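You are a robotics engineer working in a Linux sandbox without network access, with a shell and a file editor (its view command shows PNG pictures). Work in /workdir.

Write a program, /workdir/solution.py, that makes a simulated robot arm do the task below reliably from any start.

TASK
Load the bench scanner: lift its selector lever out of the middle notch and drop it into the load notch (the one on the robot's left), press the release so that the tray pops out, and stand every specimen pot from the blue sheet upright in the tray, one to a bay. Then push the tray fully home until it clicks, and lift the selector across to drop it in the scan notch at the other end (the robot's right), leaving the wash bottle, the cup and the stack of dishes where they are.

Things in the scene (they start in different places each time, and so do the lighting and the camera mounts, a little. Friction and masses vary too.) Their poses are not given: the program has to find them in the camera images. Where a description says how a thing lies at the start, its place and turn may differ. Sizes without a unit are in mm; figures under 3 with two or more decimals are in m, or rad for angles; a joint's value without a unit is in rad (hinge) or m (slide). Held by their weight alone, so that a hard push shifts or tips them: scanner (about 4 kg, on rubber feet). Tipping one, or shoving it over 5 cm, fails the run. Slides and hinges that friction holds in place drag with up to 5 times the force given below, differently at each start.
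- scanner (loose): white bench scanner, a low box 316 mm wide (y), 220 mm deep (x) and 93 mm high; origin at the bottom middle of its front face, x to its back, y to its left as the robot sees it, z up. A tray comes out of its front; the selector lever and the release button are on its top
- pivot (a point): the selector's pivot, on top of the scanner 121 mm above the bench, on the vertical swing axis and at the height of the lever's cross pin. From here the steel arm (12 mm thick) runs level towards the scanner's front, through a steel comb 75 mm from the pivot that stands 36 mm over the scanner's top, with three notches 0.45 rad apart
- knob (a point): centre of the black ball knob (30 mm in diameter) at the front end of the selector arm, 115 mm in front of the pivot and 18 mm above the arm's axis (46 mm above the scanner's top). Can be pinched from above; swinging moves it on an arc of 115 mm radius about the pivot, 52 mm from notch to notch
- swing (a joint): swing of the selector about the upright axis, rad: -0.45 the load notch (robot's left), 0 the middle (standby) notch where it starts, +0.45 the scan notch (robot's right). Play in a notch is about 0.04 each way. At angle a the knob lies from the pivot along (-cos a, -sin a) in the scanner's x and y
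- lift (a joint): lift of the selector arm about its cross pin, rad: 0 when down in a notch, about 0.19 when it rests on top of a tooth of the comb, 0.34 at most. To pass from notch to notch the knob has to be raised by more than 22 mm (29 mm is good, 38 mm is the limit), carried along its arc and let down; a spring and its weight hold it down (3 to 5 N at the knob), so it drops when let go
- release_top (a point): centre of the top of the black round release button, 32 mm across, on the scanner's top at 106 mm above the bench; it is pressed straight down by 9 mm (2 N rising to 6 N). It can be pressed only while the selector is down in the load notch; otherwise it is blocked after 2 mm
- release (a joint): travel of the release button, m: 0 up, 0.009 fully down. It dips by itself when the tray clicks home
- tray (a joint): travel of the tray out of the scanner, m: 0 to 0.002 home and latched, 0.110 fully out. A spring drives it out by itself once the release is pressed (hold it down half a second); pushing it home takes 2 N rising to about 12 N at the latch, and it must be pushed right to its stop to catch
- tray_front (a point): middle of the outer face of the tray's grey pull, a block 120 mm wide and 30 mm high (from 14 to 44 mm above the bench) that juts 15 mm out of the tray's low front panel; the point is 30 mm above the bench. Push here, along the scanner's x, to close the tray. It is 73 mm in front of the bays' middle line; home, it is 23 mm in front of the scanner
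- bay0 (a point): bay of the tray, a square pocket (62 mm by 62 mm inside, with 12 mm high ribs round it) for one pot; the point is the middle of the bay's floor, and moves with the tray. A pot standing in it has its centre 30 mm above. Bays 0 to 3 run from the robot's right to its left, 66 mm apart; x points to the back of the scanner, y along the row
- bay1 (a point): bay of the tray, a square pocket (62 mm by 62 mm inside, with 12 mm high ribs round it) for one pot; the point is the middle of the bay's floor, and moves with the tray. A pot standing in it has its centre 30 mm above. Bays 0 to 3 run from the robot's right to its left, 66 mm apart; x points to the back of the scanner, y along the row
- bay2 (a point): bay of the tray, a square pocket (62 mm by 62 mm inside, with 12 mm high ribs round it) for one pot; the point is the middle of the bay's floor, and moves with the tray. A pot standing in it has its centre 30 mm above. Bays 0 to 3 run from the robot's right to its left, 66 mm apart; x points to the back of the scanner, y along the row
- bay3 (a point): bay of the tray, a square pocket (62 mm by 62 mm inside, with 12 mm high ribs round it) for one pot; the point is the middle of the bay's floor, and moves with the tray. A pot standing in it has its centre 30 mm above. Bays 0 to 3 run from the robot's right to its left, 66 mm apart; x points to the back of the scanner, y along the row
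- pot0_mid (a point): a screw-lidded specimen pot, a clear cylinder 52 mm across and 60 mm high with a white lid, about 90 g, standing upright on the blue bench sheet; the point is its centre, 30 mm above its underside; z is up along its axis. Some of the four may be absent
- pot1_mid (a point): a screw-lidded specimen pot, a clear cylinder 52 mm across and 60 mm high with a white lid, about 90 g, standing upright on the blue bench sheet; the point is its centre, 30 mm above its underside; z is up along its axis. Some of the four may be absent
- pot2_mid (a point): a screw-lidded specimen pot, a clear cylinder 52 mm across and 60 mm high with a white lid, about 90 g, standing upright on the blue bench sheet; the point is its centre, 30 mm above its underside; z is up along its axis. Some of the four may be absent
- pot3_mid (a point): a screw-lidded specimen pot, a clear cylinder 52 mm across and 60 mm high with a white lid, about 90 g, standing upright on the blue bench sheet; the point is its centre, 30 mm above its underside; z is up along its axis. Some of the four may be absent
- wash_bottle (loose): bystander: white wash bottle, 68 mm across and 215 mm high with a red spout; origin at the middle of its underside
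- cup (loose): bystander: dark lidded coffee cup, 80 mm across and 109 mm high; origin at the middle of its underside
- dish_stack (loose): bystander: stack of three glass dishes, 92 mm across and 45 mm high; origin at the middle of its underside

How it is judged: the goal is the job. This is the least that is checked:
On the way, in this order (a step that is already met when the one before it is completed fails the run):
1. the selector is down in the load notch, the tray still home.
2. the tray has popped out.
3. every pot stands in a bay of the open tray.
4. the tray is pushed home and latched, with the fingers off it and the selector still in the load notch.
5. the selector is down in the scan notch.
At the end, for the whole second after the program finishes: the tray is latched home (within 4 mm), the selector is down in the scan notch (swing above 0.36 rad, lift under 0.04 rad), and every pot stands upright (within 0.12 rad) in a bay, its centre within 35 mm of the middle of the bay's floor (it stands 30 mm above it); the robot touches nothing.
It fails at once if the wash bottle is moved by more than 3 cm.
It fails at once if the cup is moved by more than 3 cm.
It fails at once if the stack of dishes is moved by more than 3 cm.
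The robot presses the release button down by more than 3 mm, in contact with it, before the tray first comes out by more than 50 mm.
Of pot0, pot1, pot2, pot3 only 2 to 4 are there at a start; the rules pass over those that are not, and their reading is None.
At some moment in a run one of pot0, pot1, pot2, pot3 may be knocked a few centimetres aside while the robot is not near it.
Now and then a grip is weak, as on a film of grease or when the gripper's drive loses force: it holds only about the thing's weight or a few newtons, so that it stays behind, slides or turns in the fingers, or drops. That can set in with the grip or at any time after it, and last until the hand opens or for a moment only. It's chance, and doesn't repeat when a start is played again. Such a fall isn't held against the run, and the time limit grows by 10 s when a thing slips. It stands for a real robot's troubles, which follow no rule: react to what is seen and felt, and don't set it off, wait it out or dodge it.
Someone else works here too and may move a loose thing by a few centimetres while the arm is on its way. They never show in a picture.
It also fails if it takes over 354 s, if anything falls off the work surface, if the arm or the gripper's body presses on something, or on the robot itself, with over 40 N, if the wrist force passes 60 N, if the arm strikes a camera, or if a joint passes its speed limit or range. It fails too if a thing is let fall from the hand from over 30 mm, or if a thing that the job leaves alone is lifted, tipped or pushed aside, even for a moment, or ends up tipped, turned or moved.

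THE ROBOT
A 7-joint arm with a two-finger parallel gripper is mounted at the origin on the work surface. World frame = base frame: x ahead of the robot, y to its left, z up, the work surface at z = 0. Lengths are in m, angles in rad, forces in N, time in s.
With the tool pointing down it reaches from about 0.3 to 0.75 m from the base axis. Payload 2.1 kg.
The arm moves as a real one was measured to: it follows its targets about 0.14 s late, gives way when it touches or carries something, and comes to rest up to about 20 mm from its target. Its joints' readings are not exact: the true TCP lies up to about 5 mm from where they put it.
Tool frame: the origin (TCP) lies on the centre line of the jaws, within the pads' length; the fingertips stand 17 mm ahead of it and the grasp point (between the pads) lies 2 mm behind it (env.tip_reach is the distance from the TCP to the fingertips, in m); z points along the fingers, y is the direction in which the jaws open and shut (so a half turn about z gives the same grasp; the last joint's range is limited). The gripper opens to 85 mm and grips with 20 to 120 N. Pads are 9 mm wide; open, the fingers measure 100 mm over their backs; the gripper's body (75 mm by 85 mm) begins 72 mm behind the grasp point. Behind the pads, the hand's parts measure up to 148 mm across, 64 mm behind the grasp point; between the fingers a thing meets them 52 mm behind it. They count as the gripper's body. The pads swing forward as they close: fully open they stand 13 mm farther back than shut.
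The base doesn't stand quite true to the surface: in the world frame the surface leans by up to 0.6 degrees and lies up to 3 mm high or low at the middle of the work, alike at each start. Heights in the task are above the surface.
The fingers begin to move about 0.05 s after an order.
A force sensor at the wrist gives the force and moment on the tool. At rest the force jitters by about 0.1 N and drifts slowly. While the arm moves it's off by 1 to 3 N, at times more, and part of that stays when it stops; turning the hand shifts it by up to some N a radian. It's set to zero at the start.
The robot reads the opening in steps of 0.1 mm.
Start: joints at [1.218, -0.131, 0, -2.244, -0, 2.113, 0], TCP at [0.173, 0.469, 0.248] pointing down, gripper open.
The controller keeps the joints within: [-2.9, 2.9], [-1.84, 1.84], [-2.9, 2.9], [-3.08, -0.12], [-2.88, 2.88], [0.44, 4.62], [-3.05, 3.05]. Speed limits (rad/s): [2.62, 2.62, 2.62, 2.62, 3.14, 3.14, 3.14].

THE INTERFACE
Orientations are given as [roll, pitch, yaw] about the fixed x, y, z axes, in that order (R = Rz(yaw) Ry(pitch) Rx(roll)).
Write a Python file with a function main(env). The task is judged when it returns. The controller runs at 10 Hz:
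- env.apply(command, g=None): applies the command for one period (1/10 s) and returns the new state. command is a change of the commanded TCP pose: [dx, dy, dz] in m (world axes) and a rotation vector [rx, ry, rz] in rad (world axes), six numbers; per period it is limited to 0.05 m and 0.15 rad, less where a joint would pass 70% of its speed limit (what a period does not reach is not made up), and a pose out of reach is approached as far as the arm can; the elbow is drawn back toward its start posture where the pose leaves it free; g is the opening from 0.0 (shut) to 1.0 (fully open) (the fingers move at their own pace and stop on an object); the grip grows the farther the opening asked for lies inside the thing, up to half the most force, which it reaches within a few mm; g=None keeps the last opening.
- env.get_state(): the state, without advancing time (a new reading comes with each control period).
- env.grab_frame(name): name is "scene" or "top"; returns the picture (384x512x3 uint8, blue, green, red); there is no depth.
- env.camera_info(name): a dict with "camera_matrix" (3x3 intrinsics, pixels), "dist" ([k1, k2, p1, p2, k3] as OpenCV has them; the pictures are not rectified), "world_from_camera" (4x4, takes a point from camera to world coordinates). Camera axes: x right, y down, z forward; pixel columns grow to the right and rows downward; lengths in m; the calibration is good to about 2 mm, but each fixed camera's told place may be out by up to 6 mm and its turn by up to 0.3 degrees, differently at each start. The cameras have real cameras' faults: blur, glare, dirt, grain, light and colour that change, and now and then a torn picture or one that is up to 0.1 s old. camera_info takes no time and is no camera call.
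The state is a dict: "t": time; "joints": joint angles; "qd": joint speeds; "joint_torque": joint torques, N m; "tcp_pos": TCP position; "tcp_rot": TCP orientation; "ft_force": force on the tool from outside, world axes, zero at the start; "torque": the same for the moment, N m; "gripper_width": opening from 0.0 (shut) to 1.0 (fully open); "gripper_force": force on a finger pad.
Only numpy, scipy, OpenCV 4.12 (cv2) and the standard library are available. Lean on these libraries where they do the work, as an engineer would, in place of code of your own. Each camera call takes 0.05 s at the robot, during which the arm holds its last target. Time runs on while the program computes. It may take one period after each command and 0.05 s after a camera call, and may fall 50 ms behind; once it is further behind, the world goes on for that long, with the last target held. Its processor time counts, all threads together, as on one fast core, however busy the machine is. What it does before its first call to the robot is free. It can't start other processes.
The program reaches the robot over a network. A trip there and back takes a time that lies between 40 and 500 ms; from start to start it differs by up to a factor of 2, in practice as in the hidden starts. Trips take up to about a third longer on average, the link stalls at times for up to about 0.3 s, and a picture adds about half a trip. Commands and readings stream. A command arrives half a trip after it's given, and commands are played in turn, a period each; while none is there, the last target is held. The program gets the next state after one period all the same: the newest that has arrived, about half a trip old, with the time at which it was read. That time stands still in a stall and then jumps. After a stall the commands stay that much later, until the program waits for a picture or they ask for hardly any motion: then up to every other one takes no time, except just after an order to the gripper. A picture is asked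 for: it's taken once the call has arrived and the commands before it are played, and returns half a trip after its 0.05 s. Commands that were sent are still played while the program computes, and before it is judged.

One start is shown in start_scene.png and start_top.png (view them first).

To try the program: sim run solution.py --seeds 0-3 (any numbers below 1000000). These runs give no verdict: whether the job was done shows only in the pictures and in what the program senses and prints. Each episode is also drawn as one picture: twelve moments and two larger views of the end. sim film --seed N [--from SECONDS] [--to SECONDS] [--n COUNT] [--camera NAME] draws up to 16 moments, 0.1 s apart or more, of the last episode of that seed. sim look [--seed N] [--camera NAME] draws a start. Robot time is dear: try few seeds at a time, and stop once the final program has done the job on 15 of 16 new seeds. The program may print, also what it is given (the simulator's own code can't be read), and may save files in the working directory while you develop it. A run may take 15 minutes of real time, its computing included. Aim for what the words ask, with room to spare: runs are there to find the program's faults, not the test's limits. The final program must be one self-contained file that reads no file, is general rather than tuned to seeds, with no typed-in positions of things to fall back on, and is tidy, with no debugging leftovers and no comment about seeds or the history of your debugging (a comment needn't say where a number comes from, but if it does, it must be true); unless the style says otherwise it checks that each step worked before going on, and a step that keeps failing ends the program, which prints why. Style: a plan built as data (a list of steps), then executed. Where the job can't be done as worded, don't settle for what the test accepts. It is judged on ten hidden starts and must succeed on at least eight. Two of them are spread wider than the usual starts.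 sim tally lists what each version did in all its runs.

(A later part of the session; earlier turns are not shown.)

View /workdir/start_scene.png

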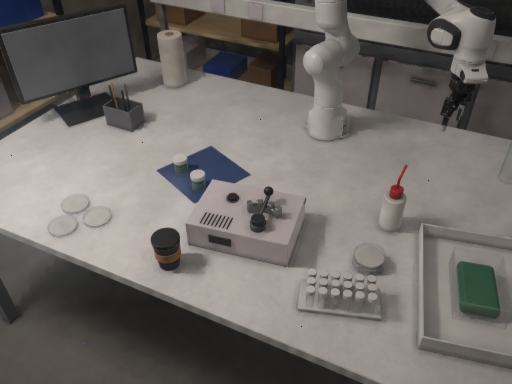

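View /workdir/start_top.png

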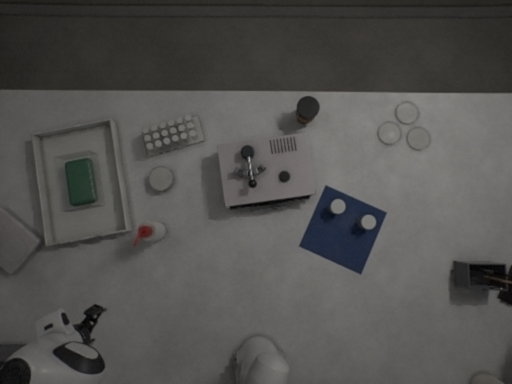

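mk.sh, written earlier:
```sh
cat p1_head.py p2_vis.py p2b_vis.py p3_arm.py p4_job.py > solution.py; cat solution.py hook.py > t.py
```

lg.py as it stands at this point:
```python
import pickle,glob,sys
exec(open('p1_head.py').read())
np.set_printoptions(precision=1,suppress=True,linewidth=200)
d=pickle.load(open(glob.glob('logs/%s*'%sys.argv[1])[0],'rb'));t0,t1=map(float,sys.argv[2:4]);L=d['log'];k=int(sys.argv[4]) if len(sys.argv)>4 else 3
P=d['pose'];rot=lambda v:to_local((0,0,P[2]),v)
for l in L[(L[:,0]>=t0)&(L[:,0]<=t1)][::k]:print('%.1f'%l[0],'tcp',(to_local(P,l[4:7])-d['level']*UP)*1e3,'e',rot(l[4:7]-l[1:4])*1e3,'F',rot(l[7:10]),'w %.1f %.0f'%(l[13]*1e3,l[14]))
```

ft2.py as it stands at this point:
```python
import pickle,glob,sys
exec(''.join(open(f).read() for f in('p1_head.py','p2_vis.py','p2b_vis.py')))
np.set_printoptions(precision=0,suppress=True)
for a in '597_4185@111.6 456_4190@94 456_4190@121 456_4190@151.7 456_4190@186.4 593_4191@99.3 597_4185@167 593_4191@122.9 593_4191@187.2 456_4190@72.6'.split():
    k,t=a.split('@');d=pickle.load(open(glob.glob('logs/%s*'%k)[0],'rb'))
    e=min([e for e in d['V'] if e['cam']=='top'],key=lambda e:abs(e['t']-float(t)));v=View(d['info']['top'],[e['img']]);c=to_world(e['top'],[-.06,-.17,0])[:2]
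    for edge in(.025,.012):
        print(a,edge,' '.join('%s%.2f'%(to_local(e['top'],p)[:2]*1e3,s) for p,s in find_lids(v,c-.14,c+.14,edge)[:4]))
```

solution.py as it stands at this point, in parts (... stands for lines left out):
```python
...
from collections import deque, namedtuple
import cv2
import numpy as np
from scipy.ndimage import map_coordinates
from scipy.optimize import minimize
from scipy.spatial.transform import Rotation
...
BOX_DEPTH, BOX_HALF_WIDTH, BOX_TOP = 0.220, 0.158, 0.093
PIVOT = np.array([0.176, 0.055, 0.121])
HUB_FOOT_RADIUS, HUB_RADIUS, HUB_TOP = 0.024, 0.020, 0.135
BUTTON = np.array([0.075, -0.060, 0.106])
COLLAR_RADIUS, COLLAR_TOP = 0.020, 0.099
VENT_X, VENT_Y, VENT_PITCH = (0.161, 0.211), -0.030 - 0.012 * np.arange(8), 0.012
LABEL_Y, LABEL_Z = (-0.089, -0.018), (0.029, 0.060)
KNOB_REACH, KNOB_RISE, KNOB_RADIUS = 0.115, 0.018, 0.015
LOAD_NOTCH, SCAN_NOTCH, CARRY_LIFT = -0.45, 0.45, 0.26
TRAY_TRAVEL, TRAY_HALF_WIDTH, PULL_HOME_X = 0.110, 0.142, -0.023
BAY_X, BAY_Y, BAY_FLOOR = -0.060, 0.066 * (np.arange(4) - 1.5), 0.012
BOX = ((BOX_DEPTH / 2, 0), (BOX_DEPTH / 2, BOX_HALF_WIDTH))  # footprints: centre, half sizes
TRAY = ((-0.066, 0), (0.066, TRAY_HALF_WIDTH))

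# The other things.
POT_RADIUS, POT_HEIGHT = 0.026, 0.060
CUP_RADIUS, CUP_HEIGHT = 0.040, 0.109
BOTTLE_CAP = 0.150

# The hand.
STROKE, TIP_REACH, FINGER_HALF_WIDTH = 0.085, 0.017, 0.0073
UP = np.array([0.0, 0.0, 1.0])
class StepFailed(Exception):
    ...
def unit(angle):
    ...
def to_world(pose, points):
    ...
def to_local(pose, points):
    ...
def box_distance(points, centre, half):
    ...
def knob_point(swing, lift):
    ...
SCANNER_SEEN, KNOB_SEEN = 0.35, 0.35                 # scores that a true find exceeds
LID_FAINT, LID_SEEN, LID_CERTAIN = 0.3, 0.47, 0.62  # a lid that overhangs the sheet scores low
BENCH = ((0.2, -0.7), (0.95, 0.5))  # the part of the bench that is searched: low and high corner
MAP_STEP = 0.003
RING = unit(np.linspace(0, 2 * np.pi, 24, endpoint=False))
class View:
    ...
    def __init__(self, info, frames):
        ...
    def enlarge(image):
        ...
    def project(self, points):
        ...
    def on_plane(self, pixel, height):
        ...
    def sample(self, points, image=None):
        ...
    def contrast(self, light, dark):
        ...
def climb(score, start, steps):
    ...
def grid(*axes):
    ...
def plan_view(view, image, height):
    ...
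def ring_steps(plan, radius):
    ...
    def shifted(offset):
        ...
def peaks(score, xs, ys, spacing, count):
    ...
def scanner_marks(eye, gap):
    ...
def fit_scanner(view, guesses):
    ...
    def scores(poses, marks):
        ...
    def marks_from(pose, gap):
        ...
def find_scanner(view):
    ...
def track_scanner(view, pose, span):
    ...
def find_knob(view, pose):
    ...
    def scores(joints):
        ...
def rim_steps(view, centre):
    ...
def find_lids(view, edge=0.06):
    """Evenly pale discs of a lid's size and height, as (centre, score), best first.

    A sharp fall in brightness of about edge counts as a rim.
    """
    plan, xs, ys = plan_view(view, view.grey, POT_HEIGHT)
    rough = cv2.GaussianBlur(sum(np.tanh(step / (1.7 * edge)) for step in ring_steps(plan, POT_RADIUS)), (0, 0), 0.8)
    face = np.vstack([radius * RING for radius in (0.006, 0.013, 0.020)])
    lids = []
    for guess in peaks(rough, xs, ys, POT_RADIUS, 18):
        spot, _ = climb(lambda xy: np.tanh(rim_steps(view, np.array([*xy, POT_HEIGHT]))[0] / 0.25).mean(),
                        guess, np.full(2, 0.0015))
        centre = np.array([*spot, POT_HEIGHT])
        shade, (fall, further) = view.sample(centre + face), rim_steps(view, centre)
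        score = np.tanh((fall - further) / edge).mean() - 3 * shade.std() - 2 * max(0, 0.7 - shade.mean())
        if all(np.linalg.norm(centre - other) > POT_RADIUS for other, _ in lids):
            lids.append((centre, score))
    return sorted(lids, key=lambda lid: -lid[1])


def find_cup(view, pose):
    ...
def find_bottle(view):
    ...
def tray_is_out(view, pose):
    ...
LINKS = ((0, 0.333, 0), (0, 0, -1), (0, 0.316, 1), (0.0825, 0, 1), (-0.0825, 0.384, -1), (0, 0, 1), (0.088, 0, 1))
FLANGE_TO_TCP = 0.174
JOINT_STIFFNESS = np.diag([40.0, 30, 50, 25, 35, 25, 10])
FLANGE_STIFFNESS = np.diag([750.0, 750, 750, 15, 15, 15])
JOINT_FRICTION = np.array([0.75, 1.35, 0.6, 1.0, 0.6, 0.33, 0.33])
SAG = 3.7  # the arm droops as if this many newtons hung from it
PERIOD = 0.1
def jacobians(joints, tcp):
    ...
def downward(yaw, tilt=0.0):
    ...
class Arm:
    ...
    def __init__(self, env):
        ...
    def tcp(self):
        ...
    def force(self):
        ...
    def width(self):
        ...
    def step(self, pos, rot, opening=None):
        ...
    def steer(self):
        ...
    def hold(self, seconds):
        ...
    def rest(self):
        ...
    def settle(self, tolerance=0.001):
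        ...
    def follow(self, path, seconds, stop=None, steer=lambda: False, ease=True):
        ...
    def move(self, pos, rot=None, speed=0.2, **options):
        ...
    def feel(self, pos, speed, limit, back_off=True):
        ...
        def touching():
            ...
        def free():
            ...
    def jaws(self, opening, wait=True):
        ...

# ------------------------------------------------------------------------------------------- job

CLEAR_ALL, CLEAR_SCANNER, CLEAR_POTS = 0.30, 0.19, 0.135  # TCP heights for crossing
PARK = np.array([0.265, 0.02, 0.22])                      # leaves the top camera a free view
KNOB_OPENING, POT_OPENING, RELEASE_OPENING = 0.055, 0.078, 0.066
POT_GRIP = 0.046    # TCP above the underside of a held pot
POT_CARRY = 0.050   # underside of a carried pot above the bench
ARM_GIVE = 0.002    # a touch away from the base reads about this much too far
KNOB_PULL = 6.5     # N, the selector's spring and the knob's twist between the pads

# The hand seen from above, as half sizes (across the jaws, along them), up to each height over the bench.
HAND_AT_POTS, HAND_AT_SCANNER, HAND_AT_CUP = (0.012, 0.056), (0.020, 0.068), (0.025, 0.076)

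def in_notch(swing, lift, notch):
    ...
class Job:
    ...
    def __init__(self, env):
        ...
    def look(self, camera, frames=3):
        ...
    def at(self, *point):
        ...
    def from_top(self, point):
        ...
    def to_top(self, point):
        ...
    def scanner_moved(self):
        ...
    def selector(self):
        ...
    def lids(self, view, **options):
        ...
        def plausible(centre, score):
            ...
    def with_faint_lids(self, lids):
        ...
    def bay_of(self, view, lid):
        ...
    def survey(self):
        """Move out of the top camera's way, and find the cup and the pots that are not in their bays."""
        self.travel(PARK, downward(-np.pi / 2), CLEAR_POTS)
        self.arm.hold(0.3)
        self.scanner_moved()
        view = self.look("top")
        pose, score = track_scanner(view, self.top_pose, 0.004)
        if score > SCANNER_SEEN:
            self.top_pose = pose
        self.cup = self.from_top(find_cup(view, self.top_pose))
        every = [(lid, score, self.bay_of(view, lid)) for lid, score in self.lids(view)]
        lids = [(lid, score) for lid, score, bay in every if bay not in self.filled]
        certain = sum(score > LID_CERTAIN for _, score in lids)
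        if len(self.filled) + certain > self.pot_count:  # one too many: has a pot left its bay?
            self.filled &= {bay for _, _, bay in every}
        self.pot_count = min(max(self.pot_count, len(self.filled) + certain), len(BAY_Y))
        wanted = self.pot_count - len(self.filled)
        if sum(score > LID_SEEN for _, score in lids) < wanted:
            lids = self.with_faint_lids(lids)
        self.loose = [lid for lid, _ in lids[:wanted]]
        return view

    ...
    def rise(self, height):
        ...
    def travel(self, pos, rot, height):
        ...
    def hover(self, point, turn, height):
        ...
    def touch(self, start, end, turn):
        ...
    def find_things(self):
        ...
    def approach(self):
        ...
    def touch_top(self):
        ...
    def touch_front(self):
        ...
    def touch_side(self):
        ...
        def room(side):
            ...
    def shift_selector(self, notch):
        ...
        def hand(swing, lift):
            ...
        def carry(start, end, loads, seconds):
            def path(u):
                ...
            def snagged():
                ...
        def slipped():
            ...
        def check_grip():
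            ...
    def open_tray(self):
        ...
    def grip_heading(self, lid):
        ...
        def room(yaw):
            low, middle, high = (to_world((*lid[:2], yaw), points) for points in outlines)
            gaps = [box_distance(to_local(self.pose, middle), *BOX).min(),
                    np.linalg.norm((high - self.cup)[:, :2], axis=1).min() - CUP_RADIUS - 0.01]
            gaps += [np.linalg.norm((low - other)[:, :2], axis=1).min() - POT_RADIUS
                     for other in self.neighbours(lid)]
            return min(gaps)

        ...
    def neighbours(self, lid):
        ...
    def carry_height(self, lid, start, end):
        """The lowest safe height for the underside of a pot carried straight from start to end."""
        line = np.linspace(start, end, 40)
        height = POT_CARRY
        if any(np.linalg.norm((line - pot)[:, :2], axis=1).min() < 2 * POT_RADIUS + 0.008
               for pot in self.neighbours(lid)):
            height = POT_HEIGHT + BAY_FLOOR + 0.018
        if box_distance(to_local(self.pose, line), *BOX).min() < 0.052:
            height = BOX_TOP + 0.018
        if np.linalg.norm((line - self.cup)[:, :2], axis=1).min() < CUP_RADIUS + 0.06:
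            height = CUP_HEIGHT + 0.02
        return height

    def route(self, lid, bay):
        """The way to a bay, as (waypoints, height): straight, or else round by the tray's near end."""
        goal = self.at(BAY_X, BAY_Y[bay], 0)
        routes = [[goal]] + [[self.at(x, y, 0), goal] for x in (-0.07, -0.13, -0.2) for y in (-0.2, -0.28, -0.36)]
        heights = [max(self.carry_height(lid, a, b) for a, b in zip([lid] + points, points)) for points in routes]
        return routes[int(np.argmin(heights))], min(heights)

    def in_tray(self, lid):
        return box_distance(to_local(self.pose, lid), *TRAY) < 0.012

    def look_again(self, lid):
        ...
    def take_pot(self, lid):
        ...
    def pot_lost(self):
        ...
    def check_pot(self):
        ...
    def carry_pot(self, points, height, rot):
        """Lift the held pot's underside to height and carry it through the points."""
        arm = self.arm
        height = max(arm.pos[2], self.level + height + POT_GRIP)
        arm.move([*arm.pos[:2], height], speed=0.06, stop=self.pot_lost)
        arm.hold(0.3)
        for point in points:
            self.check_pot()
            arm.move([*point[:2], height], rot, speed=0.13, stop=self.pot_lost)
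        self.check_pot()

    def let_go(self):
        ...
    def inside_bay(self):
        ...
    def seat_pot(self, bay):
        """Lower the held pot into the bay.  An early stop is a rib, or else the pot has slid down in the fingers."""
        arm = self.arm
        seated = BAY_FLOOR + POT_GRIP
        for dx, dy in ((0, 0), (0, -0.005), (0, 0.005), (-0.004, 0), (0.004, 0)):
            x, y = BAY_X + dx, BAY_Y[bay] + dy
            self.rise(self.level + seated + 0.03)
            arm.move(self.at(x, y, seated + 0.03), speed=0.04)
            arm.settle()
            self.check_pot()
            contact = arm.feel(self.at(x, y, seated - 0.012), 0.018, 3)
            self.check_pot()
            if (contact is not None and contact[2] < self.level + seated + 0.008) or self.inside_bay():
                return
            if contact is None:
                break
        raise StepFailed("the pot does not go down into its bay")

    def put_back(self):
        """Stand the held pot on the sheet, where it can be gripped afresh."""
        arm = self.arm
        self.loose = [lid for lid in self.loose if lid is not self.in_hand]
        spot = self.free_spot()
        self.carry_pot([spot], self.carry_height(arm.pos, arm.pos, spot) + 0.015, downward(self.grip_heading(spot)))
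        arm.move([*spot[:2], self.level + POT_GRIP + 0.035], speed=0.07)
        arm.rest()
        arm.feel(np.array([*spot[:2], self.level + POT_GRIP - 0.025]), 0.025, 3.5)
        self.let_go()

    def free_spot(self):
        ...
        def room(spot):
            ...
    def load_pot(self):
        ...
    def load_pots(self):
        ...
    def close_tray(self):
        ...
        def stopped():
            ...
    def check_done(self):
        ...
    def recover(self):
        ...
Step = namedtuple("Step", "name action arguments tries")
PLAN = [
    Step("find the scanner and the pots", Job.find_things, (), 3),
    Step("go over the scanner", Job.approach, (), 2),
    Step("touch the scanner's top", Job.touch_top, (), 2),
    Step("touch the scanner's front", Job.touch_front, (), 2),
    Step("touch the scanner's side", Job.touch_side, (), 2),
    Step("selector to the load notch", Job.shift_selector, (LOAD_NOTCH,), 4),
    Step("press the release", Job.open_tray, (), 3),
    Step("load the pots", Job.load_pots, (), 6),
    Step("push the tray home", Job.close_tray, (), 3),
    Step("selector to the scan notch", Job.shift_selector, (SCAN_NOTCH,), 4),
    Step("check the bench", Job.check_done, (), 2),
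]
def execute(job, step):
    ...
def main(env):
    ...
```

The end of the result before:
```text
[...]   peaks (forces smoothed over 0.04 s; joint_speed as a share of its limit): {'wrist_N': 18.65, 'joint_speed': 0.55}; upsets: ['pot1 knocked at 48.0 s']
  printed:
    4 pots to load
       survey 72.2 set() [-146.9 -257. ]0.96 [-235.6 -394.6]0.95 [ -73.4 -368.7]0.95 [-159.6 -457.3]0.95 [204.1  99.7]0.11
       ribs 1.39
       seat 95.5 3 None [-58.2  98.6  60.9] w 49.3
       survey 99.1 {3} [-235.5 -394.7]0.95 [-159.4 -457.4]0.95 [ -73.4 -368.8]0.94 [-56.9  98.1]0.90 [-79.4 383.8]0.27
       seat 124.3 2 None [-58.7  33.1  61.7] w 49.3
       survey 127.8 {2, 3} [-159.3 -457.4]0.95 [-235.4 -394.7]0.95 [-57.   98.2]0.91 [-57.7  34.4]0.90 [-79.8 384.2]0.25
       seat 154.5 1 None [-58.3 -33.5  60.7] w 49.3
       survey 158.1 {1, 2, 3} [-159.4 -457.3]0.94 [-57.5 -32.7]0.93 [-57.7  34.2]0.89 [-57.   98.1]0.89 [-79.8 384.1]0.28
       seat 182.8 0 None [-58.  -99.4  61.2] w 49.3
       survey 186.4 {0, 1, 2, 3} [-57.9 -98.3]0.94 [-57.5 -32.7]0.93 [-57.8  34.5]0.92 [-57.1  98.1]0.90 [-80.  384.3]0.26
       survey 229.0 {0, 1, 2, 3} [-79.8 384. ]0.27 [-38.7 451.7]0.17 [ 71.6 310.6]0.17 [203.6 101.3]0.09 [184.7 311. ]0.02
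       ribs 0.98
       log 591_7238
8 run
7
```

```bash
cd /workdir; python3 - <<'E'
import pickle,glob
exec(open('solution.py').read())
np.set_printoptions(precision=1,suppress=True)
d=pickle.load(open('logs/603_22718.pkl','rb'));E=[e for e in d['V'] if e['cam']=='scene'];o=[]
for e in E:
    v=View(d['info']['scene'],[e['img']]);r=e['scene'] if e['scene'] is not None else e['top']
    p,s=track_scanner(v,r,.004);p2,s2=track_scanner(v,r,.072);print('%.1f'%e['t'],(p-r)*1e3,'%.2f'%s,(p2-r)*1e3,'%.2f'%s2)
for e in(E[0],E[12],E[-8],E[-1]): o.append(cv2.resize(e['img'][130:320,150:400],None,fx=3.5,fy=3.5,interpolation=cv2.INTER_CUBIC))
cv2.imwrite('z.png',np.vstack([np.hstack(o[:2]),np.hstack(o[2:])]))
for f in glob.glob('logs/*')+glob.glob('old/*')[:14]:
    d=pickle.load(open(f,'rb'));E=[e for e in d['V'] if e['cam']=='scene'][1:]
    S=[track_scanner(View(d['info']['scene'],[e['img']]),e['scene'],.004)[1] for e in E[2::2]];print(f,'%.2f %.2f'%(min(S),np.median(S)))
E
python3 lg.py 572_3909 72 98 5
```

View /workdir/z.png

```text
0.0 [ 5.5 -0.8  2. ] 0.61 [ 5.5 -0.8  2.1] 0.61
6.5 [ 0.2  0.4 -1.8] 0.60 [ 0.2  0.4 -1.8] 0.60
7.5 [ 0.1  0.3 -1.3] 0.59 [ 0.1  0.3 -1.3] 0.59
13.9 [ 0.   0.  -0.2] 0.61 [ 0.   0.  -0.2] 0.61
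22.1 [ 0.1  0.1 -0.5] 0.59 [ 0.1  0.1 -0.5] 0.59
30.6 [ 0.1  0.3 -1.7] 0.58 [ 0.1  0.3 -1.7] 0.58
37.6 [ 0.1  0.3 -1.5] 0.57 [ 0.1  0.3 -1.5] 0.57
37.6 [ 0.1  0.3 -1.5] 0.57 [ 0.1  0.3 -1.5] 0.57
40.9 [ 0.1  0.1 -0.4] 0.61 [ 0.1  0.1 -0.4] 0.61
56.5 [ 0.1 -0.   0.1] 0.60 [ 0.1 -0.   0.1] 0.60
58.5 [ 0.1  0.2 -0.9] 0.59 [ 0.1  0.2 -0.9] 0.59
67.5 [-0.1  0.  -0.5] 0.59 [-0.1  0.  -0.5] 0.59
81.3 [ 0.   0.1 -0.6] 0.60 [ 0.   0.1 -0.6] 0.60
86.6 [ -3.5  17.5 -53.4] 0.07 [ 16.2  85.7 -59.1] 0.18
86.6 [ -5.6  10.3 -15.3] 0.07 [ 16.5  86.1 -61. ] 0.18
86.6 [ -5.7  10.1 -14.2] 0.07 [ 16.4  86.1 -60.7] 0.18
102.7 [-5.7  8.5 -5.2] 0.07 [ 16.4  86.1 -60.6] 0.18
102.7 [ -5.2  11.1 -18.8] 0.07 [ 16.4  86.1 -60.5] 0.18
102.7 [ -5.1  10.9 -18.7] 0.07 [ 16.4  86.1 -60.6] 0.18
107.5 [ -5.   10.2 -14.7] 0.07 [ 16.2  85.8 -59.1] 0.18
107.5 [ -5.2  11.1 -19.1] 0.07 [ 16.2  85.8 -59.1] 0.18
107.5 [ -5.1  10.8 -17.9] 0.07 [ 16.4  86.1 -60.5] 0.18
112.2 [ -5.2  11.1 -18.7] 0.07 [ 16.4  86.1 -60.4] 0.18
112.2 [ -5.1  10.9 -18.4] 0.07 [ 16.4  86.1 -60.5] 0.18
112.2 [ -5.2  11.2 -19.7] 0.07 [ 16.4  86.  -60.3] 0.18
116.8 [ -5.3  11.3 -20.4] 0.07 [ 16.4  86.1 -60.5] 0.18
116.8 [ -5.1  10.8 -18.2] 0.07 [ 16.4  86.1 -60.5] 0.18
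116.8 [ -5.2  11.1 -18.8] 0.07 [ 16.4  86.1 -60.7] 0.18
121.4 [ -5.   10.2 -14.8] 0.07 [ 16.4  86.  -60.3] 0.18
121.4 [ -5.1  11.2 -19.8] 0.07 [ 16.4  86.1 -60.4] 0.18
121.4 [ -5.2  11.  -18.8] 0.07 [ 16.4  86.1 -60.5] 0.18
logs/591_7238.pkl 0.56 0.58
logs/491_22721.pkl 0.65 0.66
logs/572_3909.pkl 0.62 0.65
logs/590_1575.pkl 0.61 0.63
logs/470_22722.pkl 0.51 0.57
logs/603_22718.pkl 0.07 0.07
logs/623_3564.pkl 0.74 0.74
logs/501_22719.pkl 0.54 0.60
old/588_4255.pkl 0.63 0.65
old/561_5046.pkl 0.36 0.54
old/590_12886.pkl 0.61 0.64
old/521_15192.pkl 0.55 0.57
old/565_17992.pkl 0.63 0.66
old/544_20011.pkl 0.58 0.60
old/581_4254.pkl 0.63 0.63
old/590_20881.pkl 0.61 0.64
old/514_18221.pkl 0.59 0.61
old/585_3911.pkl 0.61 0.62
old/597_4185.pkl 0.62 0.66
old/565_20562.pkl 0.52 0.55
old/506_20882.pkl 0.61 0.62
old/529_4257.pkl 0.66 0.67
72.0 tcp [-304.7   52.2  224.9] e [-3.6  8.8  7.2] F [ 1.  -5.6  0.2] w 5.9 0
72.5 tcp [-295.3   30.3  215.2] e [-18.7  64.3  35.9] F [ 0.4 -4.8  0.7] w 77.3 0
73.0 tcp [-271.7  -52.4  170.8] e [-16.3  48.4  24.5] F [ 1.9 -2.  -0.1] w 78.0 0
74.7 tcp [-252.8 -102.6  144.1] e [-8.5  6.  -0.9] F [ 2.7 -3.2  0.1] w 78.0 0
75.2 tcp [-231.2 -113.1  151. ] e [-58.1  32.1   6. ] F [ 1.7 -2.4 -0.2] w 78.0 0
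75.7 tcp [-157.6 -150.9  149.5] e [-19.4  12.3   7.6] F [ 2.7 -3.3  0.1] w 78.0 0
76.2 tcp [-135.8 -162.7  133.1] e [ 2.3  0.4 40. ] F [ 2.8 -3.6  0.2] w 78.0 0
76.7 tcp [-137.2 -162.6   89.8] e [ 0.9  0.6 -0.2] F [ 2.7 -3.5 -0.3] w 78.0 0
77.2 tcp [-137.  -162.7   88. ] e [ 1.1  0.4 -2. ] F [ 2.8 -3.4  0.5] w 78.0 0
77.7 tcp [-136.4 -163.5   89.8] e [ 1.8 -0.4 -0.2] F [ 2.8 -3.2  0.5] w 78.0 0
78.2 tcp [-136.3 -163.4   89.8] e [ 1.8 -0.2 -0.2] F [ 2.8 -3.5  0.4] w 78.0 0
78.7 tcp [-136.6 -163.6   90.1] e [ 1.5 -0.4  0.1] F [ 2.6 -3.3 -0. ] w 78.0 0
79.2 tcp [-137.1 -163.3   90.4] e [ 1.1 -0.1 10.6] F [ 2.7 -3.2  0.3] w 78.0 0
79.7 tcp [-139.8 -162.    81.8] e [-1.7  1.2 18.8] F [ 3.2 -2.5  0.4] w 78.0 0
80.2 tcp [-140.1 -162.6   64.9] e [-1.9  0.6 18.9] F [ 2.1 -3.   0.2] w 78.0 0
80.7 tcp [-140.8 -162.3   48.9] e [-2.7  0.9  2.9] F [ 2.4 -3.1  0.3] w 78.0 0
81.2 tcp [-140.7 -162.2   48.3] e [-2.6  1.   2.3] F [ 2.8 -3.3  0.3] w 78.0 0
81.7 tcp [-140.6 -162.    48.3] e [-2.5  1.2  2.3] F [ 2.9 -3.5  0.4] w 78.0 0
82.2 tcp [-137.6 -163.3   47.4] e [ 0.5 -0.1  1.4] F [ 2.9 -3.   0.1] w 78.0 0
82.7 tcp [-137.5 -163.2   47.3] e [ 0.6 -0.   1.3] F [ 2.9 -3.1  0.4] w 78.0 0
83.2 tcp [-137.5 -163.2   46.9] e [ 0.6 -0.   0.9] F [ 2.6 -2.9  0.5] w 78.0 0
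83.7 tcp [-137.3 -163.4   46.1] e [ 0.8 -0.3  0.1] F [ 2.7 -3.2  0.2] w 78.0 0
84.6 tcp [-136.6 -163.8   46.7] e [ 1.5 -0.6 -1. ] F [ 2.1 -2.8  4.3] w 49.3 65
85.1 tcp [-137.3 -163.3   47.7] e [  0.8  -0.2 -35.3] F [ 3.4 -3.  -1.4] w 49.3 64
85.6 tcp [-138.1 -162.3   84.8] e [  0.    0.8 -11.2] F [ 3.3 -3.5 -0.6] w 49.3 64
86.1 tcp [-138.  -162.3   92.7] e [ -6.7 -22.   -3.3] F [ 2.8 -3.4 -0.8] w 49.3 64
86.6 tcp [-125.6 -128.9   90.8] e [-16.  -61.4  -5.2] F [ 2.3 -4.8 -1.9] w 49.3 64
87.0 tcp [-108.   -75.1   91.2] e [-24.5 -95.3  -4.8] F [ 2.8 -5.7  1.6] w 49.3 64
87.6 tcp [-86.9  25.4  94. ] e [-23.  -60.3  -2. ] F [ 0.9 -4.4 -2.5] w 49.3 64
88.6 tcp [-62.  100.4  92.3] e [-2.   1.4 -0.9] F [ 1.  -5.4 -1. ] w 49.3 64
89.1 tcp [-62.   98.8  89.2] e [-2.  -0.2  1.2] F [ 1.7 -5.3 -0.5] w 49.3 64
89.6 tcp [-61.9  98.6  84.9] e [-1.9 -0.4 -3.1] F [ 1.2 -5.5 -0.9] w 49.3 64
90.1 tcp [-61.6  98.3  85. ] e [-1.6 -0.7 -3. ] F [ 0.9 -5.7 -0.8] w 49.3 64
90.6 tcp [-60.3  98.2  85.9] e [-0.3 -0.8 -2.1] F [ 0.9 -5.7 -1.2] w 49.3 64
91.1 tcp [-59.7  98.5  86.5] e [ 0.3 -0.5 -1.5] F [ 0.9 -5.6 -1. ] w 49.3 64
91.6 tcp [-59.1  99.   87.3] e [ 0.9 -0.  -0.7] F [ 1.1 -5.4 -1. ] w 49.3 64
92.1 tcp [-58.9  99.1  87.6] e [1.1 0.1 3.1] F [ 1.1 -5.5 -0.8] w 49.3 64
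92.6 tcp [-59.4  99.   87.4] e [ 0.6 -0.  11.6] F [ 1.2 -5.4 -1.2] w 49.3 64
93.1 tcp [-61.6  98.5  80.9] e [-1.6 -0.5 13.9] F [ 0.8 -5.5 -0.8] w 49.3 64
93.6 tcp [-61.4  98.4  71.3] e [-1.4 -0.6 13.1] F [ 1.4 -5.1 -0.4] w 49.3 64
94.1 tcp [-61.8  98.5  63.2] e [-1.8 -0.5 13.7] F [ 1.2 -5.3 -1.1] w 49.3 64
94.6 tcp [-60.1  98.3  60.2] e [-0.1 -0.7 14.2] F [-0.  -5.6  4.6] w 49.3 64
95.0 tcp [-59.4  98.3  60.1] e [ 0.6 -0.7  0. ] F [-0.3 -5.8  5.2] w 49.3 65
95.6 tcp [-58.5  98.3  61.5] e [ 1.5 -0.7  1.4] F [ 1.3 -5.5 -0.7] w 49.3 64
96.1 tcp [-57.1  98.4  62.6] e [ 2.9 -0.6  2.5] F [ 1.2 -5.6  0.5] w 66.0 0
96.6 tcp [-57.2  98.4  63.1] e [  2.8  -0.6 -44. ] F [ 1.2 -5.4  0.1] w 66.0 0
97.1 tcp [-53.7  98.1 122.4] e [ 24.4   2.5 -21.5] F [ 2.  -6.4  1.2] w 66.0 0
97.6 tcp [-88.4  89.2 146.3] e [124.1  18.6 -44.4] F [ 2.7 -5.4  0. ] w 66.0 0
```

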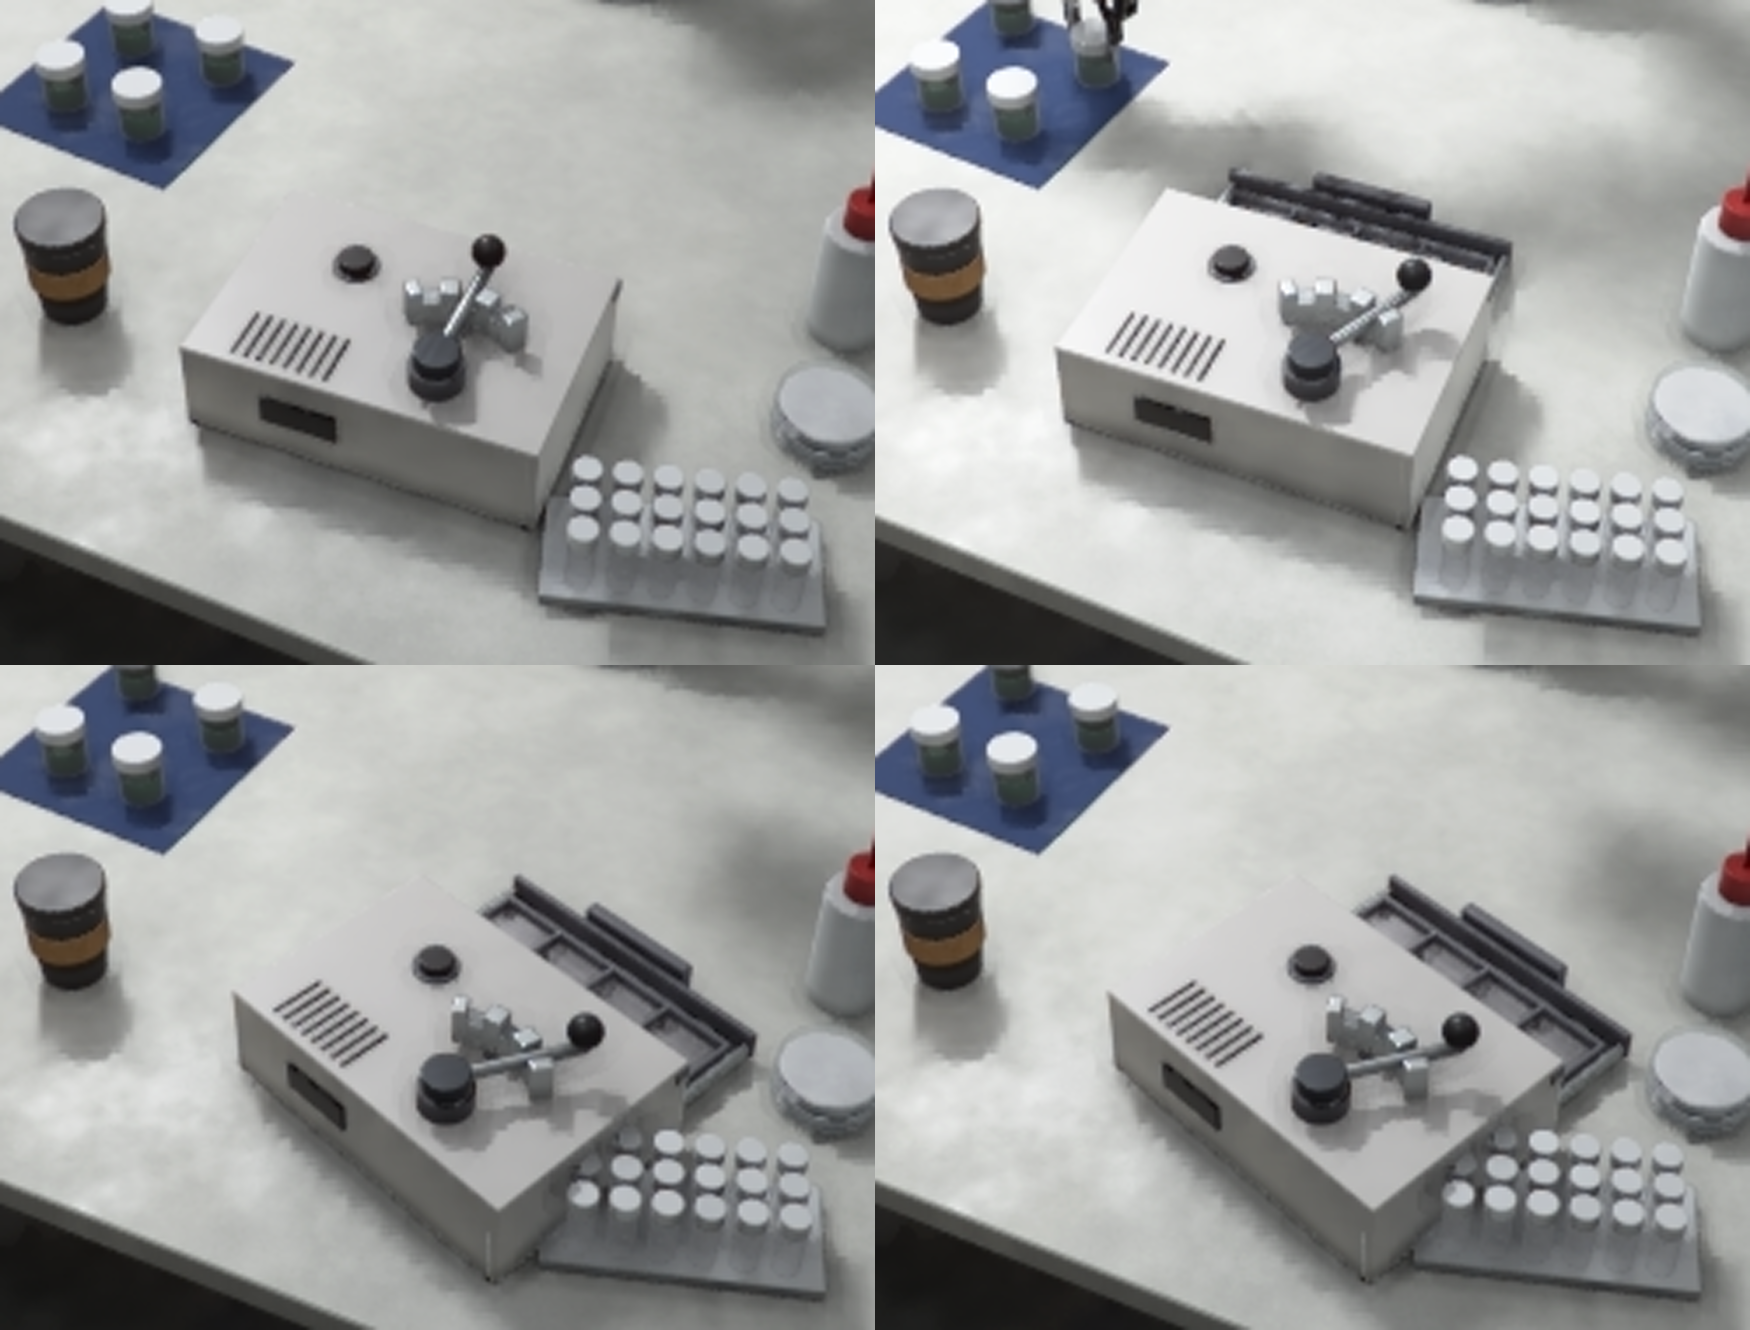

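```bash
cd /workdir; python3 lg.py 603_22718 82.5 86.7 3; python3 - <<'E'
s=open('p1_head.py').read()
s=s.replace("TRAY_TRAVEL, TRAY_HALF_WIDTH, PULL_HOME_X = 0.110, 0.142, -0.023","TRAY_TRAVEL, TRAY_HALF_WIDTH, PULL_HOME_X, PULL_TOP = 0.110, 0.150, -0.023, 0.044")
s=s.replace("TRAY = ((-0.066, 0), (0.066, TRAY_HALF_WIDTH))\n","TRAY = ((-0.066, 0), (0.067, TRAY_HALF_WIDTH))               # the open tray\nTRAY_FRONT = ((-0.121, 0), (0.012, TRAY_HALF_WIDTH))         # its front panel and pull\n")
open('p1_head.py','w').write(s)
s=open('p2b_vis.py').read().replace("POT_RADIUS, 18)","POT_RADIUS, 40)");open('p2b_vis.py','w').write(s)
s=open('p4_job.py').read()
def rep(a,b):
    global s
    assert a in s,a
    s=s.replace(a,b)
rep("POT_CARRY = 0.050   # underside of a carried pot above the bench","POT_CARRY = 0.062   # underside of a carried pot above the bench, enough for the tray's ribs and sides\nPOT_MARGIN = 0.038  # over anything higher: the arm sags, and a pot can slide down in the fingers")
a=s.index("        height = POT_CARRY\n");b=s.index("    def route")
s=s[:a]+'''        local = to_local(self.pose, line)

        def distance(thing):
            return np.linalg.norm((line - thing)[:, :2], axis=1).min()

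        obstacles = [(box_distance(local, *TRAY_FRONT).min() < POT_RADIUS + 0.012, PULL_TOP),
                     (box_distance(local, *BOX).min() < 0.052, BOX_TOP),
                     (distance(self.cup) < CUP_RADIUS + 0.06, CUP_HEIGHT)]
        obstacles += [(distance(pot) < 2 * POT_RADIUS + 0.009, POT_HEIGHT + BAY_FLOOR) for pot in self.neighbours(lid)]
        return max([POT_CARRY] + [top + POT_MARGIN for in_the_way, top in obstacles if in_the_way])

'''+s[b:]
rep("for x in (-0.07, -0.13, -0.2) for y in (-0.2, -0.28, -0.36)]","for x in (BAY_X, -0.1, -0.15) for y in (-0.2, -0.28, -0.36)]")
rep("""            gaps += [np.linalg.norm((low - other)""","""            if not self.in_tray(lid):
                gaps.append(box_distance(to_local(self.pose, low), *TRAY).min())
            gaps += [np.linalg.norm((low - other)""")
rep("return box_distance(to_local(self.pose, lid), *TRAY) < 0.012","return box_distance(to_local(self.pose, lid), *TRAY) < 0.003")
rep("""        arm.hold(0.3)
        for point in points:
            self.check_pot()
            arm.move([*point[:2], height], rot, speed=0.13, stop=self.pot_lost)""","""        arm.hold(0.3)
        for point in points:
            self.check_pot()
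            arm.move([*point[:2], height], rot, speed=0.12, stop=self.pot_lost)""")
rep("self.carry_height(arm.pos, arm.pos, spot) + 0.015,","self.carry_height(arm.pos, arm.pos, spot),")
rep("""            self.rise(self.level + seated + 0.03)
            arm.move(self.at(x, y, seated + 0.03), speed=0.04)
""","""            self.rise(self.level + seated + 0.03)
            arm.move(self.at(x, y, seated + 0.03), speed=0.045)
""")
open('p4_job.py','w').write(s)
E
sh mk.sh; awk 'length>120' solution.py
cat > ft4.py <<'E'
import pickle,glob
from multiprocessing import Pool
exec(open('solution.py').read())
np.set_printoptions(precision=0,suppress=True)
d=pickle.load(open('old/456_4190.pkl','rb'))
for t in(94,151.7):
  e=min([e for e in d['V'] if e['cam']=='top'],key=lambda e:abs(e['t']-t))
  j=Job.__new__(Job);j.pose=j.top_pose=e['top'];j.homes=[];j.dropped=True;v=View(d['info']['top'],[e['img']]);j.look=lambda *a:v
  print([(to_local(j.pose,l)*1e3,s) for l,s in j.with_faint_lids(j.lids(v))])
def run(f):
  d=pickle.load(open(f,'rb'));E=[e for e in d['V'] if e['cam']=='top'];G=[]
  for e in E[1:]:
      v=View(d['info']['top'],[e['img']])
      for c,s in find_lids(v):
        l=to_local(e['top'],c)
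        if box_distance(l,*BOX)>.015 and l[1]<.184 and s<.62: G.append((round(float(s),2),int(l[0]*1e3),int(l[1]*1e3)))
  return sorted(G)[-1:]
print(Pool(4).map(run,[f for f in glob.glob('logs/*')+glob.glob('old/*') if '1288' not in f and '3911' not in f]))
E
OMP_NUM_THREADS=1 python3 ft4.py
```

```text
82.5 tcp [-241.8 -358.6   74.5] e [  0.8  -0.4 -21.5] F [ 4.3 -1.8 -0.7] w 49.3 65
82.8 tcp [-241.6 -358.3   92.4] e [ 1.  -0.1 -3.6] F [ 4.3 -1.8 -0.9] w 49.3 65
83.1 tcp [-241.6 -358.2   93.1] e [-2.4 -8.1 -2.9] F [ 4.5 -1.5 -1.3] w 49.3 65
83.4 tcp [-238.7 -354.    92.6] e [ -8.4 -26.4  -3.4] F [ 4.4 -2.1 -0.8] w 49.3 65
83.7 tcp [-231.6 -337.2   90.6] e [-14.9 -43.7  -5.4] F [ 4.5 -2.  -0.4] w 49.3 64
84.0 tcp [-216.9 -302.6   91. ] e [-17.5 -52.4  -5. ] F [ 3.3 -2.1 -0.1] w 49.3 64
84.3 tcp [-200.1 -259.5   91.4] e [-20.4 -58.8  -4.6] F [ 4.2 -1.3 -0.9] w 49.3 65
84.6 tcp [-182.2 -212.6   91.6] e [-23.7 -65.   -4.4] F [ 4.5 -3.4 -1.3] w 49.3 65
84.9 tcp [-161.2 -155.9   92.1] e [-24.3 -62.3  -3.9] F [ 4.5 -3.8 -0.9] w 48.7 69
85.2 tcp [-146.3 -102.9   92.9] e [-30.2 -61.5  -3.1] F [ 5.8 -3.8 -0.8] w 48.7 69
85.5 tcp [-129.4  -67.6   95.9] e [-32.3 -73.9  -0.1] F [  0.5 -13.9  -0.8] w 48.7 69
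85.8 tcp [-114.4  -28.8   96.1] e [-33.5 -75.5   0.1] F [ -0.5 -12.9   1.8] w 48.7 69
86.1 tcp [-102.2   13.5   96.1] e [-33.5 -63.8   0.1] F [ -1.5 -14.    2.9] w 48.7 69
86.4 tcp [-91.1  51.6  94.9] e [-29.6 -43.8  -1.1] F [ -2.8 -13.    2.8] w 48.7 69
[(array([ 149., -459.,   60.]), np.float32(0.9415432)), (array([ -52., -226.,   60.]), np.float32(0.72899747))]
[(array([ 106., -352.,   60.]), np.float32(0.9461806))]
[[(0.29, -330, -139)], [(0.34, -160, -443)], [(0.61, -59, 99)], [(0.25, -21, 173)], [(0.5, 11, -612)], [(0.22, -346, -36)], [(0.3, -81, 7)], [(0.27, -66, 155)], [(0.47, -175, -328)], [(0.62, -58, -29)], [(0.32, -251, -156)], [(0.57, -271, -185)], [(0.39, -268, -59)], [(0.25, -208, -394)], [(0.53, -238, -264)], [(0.34, -256, -5)], [(0.28, -333, -37)], [(0.26, -303, -59)], [(0.3, -89, 162)], [(0.33, -172, -238)], [(0.6, -79, -170)], [(0.39, 260, 149)], [(0.36, -131, -309)], [(0.33, -56, 88)], [(0.32, 164, -379)], [(0.31, -183, -229)], [(0.36, -69, -31)], [(0.32, -338, -172)], [(0.36, -307, -145)], [(0.39, -68, -103)], [(0.26, -231, -394)]]
```

```bash
cd /workdir; mv logs/* old; sim run t.py --seeds 101,106,108,109 > r5.txt; grep -v -e "done$" -e drawn -e " selector \[" r5.txt; grep -c "check the bench: done" r5.txt; cat > cf.py <<'E'
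import pickle,glob,numpy as np
for f in glob.glob('logs/*'):
    L=pickle.load(open(f,'rb'))['log'];i=np.nonzero((L[:,13]>.045)&(L[:,13]<.054)&(L[:,14]>1))[0];o=[]
    for s in np.split(i,np.nonzero(np.diff(i)>3)[0]+1):
        if len(s)>20: S=L[s];c=S[S[:,3]>S[:,3].max()-1e-4];o.append('z%.0f/%.0f dF%.1f g%.0f-%.0f'%(c[0,3]*1e3,np.median(c[:,6])*1e3,np.linalg.norm(c[3:,7:10]-c[:-3,7:10],axis=1).max(),S[3:-2,14].min(),S[:,14].max()))
    print(f,o)
E
python3 cf.py
```

```text
seed 101: ran (233.4 s, 4.37 s of it while the program computed)
  peaks (forces smoothed over 0.04 s; joint_speed as a share of its limit): {'wrist_N': 18.14, 'joint_speed': 0.56}; upsets: ['pot0 knocked at 28.5 s']
  printed:
    4 pots to load
       survey 67.6 set() [-288.5 -484.4]0.97 [-126.5 -389.6]0.96 [-139.2 -487.6]0.96 [-241.3 -355. ]0.95 [ 27.8 136.9]0.27
       ribs 1.39
       seat 94.0 3 None [-60.5  98.2  61.5] w 49.3
       survey 97.7 {3} [-59.9  98.2]0.97 [-288.4 -484.4]0.96 [-139.2 -487.7]0.96 [-126.4 -389.8]0.95 [ 27.9 136.7]0.24
       seat 123.5 2 None [-59.5  32.7  61.5] w 49.3
       survey 127.1 {2, 3} [-59.8  98. ]0.97 [-288.1 -484.7]0.97 [-59.5  32.7]0.96 [-138.9 -487.8]0.96 [-12.3 179.2]0.24
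       seat 153.6 1 None [-59.2 -33.2  61.9] w 49.3
       survey 157.2 {1, 2, 3} [-59.8  98.1]0.97 [-59.5  32.7]0.96 [-288.1 -484.5]0.96 [-58.7 -32. ]0.95 [ 27.9 136.7]0.23
       seat 184.4 0 None [-58.4 -99.6  60.5] w 49.3
       survey 188.0 {0, 1, 2, 3} [-59.7  98. ]0.97 [-58.1 -96.9]0.96 [-59.4  32.7]0.96 [-58.8 -32.2]0.96 [ 27.9 136.8]0.25
       survey 230.2 {0, 1, 2, 3} [-147.7  385.3]0.23 [203.5 137.3]0.22 [-49.  312.2]0.21 [ 27.8 136.8]0.21 [105.1 137.4]0.20
       ribs 0.98
       log 603_24053
seed 106: ran (234.64 s, 4.28 s of it while the program computed)
  peaks (forces smoothed over 0.04 s; joint_speed as a share of its limit): {'wrist_N': 19.91, 'joint_speed': 0.5}; upsets: ['pot1 knocked at 42.2 s']
  printed:
    4 pots to load
       survey 70.5 set() [-137.7 -161.6]0.96 [ -30.2 -307.9]0.95 [  17.2 -209.2]0.95 [-134.6 -251.6]0.94 [ 66.2 431.6]0.23
       ribs 1.56
       seat 95.4 3 None [-58.6  98.4  60.9] w 49.3
       survey 98.8 {3} [-137.7 -161.5]0.95 [ -30.2 -307.9]0.95 [  17.3 -209.3]0.95 [-57.4  97.7]0.61 [ 66.3 431.7]0.24
       seat 125.5 2 None [-58.6  32.9  61.1] w 49.3
       survey 128.9 {2, 3} [-137.7 -161.6]0.95 [  17.3 -209.3]0.94 [-58.7  35.2]0.85 [-57.4  97.8]0.58 [201.4  -3.8]0.24
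       seat 154.9 1 None [-60.4 -33.4  60.3] w 49.3
       survey 158.6 {1, 2, 3} [-58.  -35.2]0.96 [-137.7 -161.6]0.95 [-58.6  35.2]0.94 [-57.4  97.6]0.57 [ 66.1 431.5]0.25
       seat 184.0 0 None [-58.5 -99.9  58.8] w 49.3
       survey 187.6 {0, 1, 2, 3} [-58.2 -35.1]0.96 [ -57.3 -101.2]0.89 [-58.7  35.1]0.86 [-57.4  97.5]0.58 [ 65.5 431.4]0.23
       survey 231.1 {0, 1, 2, 3} [-294.    98.7]0.32 [ 66.2 431.6]0.24 [156.7  -6.5]0.16 [157.7 316. ]0.14 [  24.6 -137.9]0.13
       ribs 1.00
       log 572_24051
seed 108: ran (199.11 s, 3.69 s of it while the program computed)
  peaks (forces smoothed over 0.04 s; joint_speed as a share of its limit): {'wrist_N': 18.72, 'joint_speed': 0.56}; upsets: ['scanner was moved 27 mm at 6.7 s', 'pot1 knocked at 50.5 s']
  printed:
    3 pots to load
    the scanner has moved by 27 mm
       survey 68.1 set() [-106.8 -388.5]0.96 [ -14.  -269.6]0.95 [-129.9 -233.9]0.95 [108.5 135.3]0.33
       ribs 1.43
       seat 93.3 2 None [-58.7  32.7  59.2] w 49.4
       survey 96.7 {2} [-106.8 -388.5]0.96 [ -14.  -269.6]0.95 [-58.7  34.4]0.93 [107.7 135.5]0.32
       seat 123.0 1 None [-60.  -33.3  59.6] w 49.4
       survey 126.7 {1, 2} [-59.  -33.2]0.96 [-106.8 -388.5]0.95 [-58.6  34.3]0.93 [108.4 135.4]0.30
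       seat 150.1 0 None [-59.4 -99.3  60.8] w 49.3
       survey 153.8 {0, 1, 2} [-59.5 -98. ]0.97 [-59.1 -33.5]0.96 [-58.7  34.3]0.95 [107.8 135.5]0.31
       survey 196.0 {0, 1, 2} [ 103.  -264.7]0.23 [107.2 -27.7]0.22 [  25.5 -136.9]0.22 [ 24.6 133.7]0.21
       ribs 0.99
       log 568_24052
seed 109: ran (245.87 s, 4.28 s of it while the program computed)
  peaks (forces smoothed over 0.04 s; joint_speed as a share of its limit): {'wrist_N': 19.53, 'joint_speed': 0.49}
  printed:
    4 pots to load
       survey 73.1 set() [ -40.4 -252. ]0.96 [ -28.7 -369.2]0.95 [-119.5 -365. ]0.95 [-148.6 -259.9]0.94 [-164.3  254.3]0.25
       ribs 1.43
       seat 101.5 3 None [-58.9  99.   60.6] w 49.3
       survey 105.2 {3} [-58.9 100.5]0.97 [-119.5 -365. ]0.96 [ -28.7 -369.1]0.96 [-148.5 -259.9]0.94 [-164.3  254. ]0.29
       seat 132.2 2 None [-58.7  33.2  58.6] w 49.5
       survey 135.8 {2, 3} [-58.2  33.3]0.96 [-119.3 -365.1]0.95 [ -28.5 -369.2]0.95 [-58.6 100.2]0.93 [-164.5  254.1]0.26
       seat 164.7 1 None [-58.4 -33.2  59.6] w 49.4
       survey 168.2 {1, 2, 3} [-58.2  33.1]0.95 [-58.4 -32. ]0.94 [-58.8 100.1]0.92 [ -28.4 -369.2]0.91 [-163.6  253.9]0.27
       seat 195.1 0 None [-59.  -98.6  59.8] w 49.4
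       survey 198.6 {0, 1, 2, 3} [-58.7 100.1]0.97 [-58.8 -97.1]0.96 [-58.3 -32.1]0.95 [-57.8  33. ]0.95 [-165.1  254. ]0.30
       survey 242.2 {0, 1, 2, 3} [-163.4  254.2]0.26 [ 62.8 -20.3]0.23 [163.7  12.5]0.23 [204.  138.7]0.22 [ 200.2 -141. ]0.19
       ribs 0.99
       log 590_24055
4 run
4
logs/572_24051.pkl ['z105/102 dF2.5 g64-65', 'z105/101 dF3.3 g64-65', 'z105/100 dF2.7 g64-65', 'z125/120 dF2.3 g64-64']
logs/568_24052.pkl ['z105/102 dF1.8 g64-65', 'z105/99 dF2.7 g64-65', 'z105/99 dF3.6 g64-65']
logs/603_24053.pkl ['z106/101 dF4.2 g25-65', 'z106/101 dF3.4 g64-65', 'z106/101 dF3.9 g64-66', 'z106/102 dF3.6 g64-64']
logs/590_24055.pkl ['z106/101 dF2.6 g64-65', 'z106/105 dF3.0 g64-65', 'z106/103 dF4.3 g64-65', 'z106/99 dF2.2 g64-65']
```

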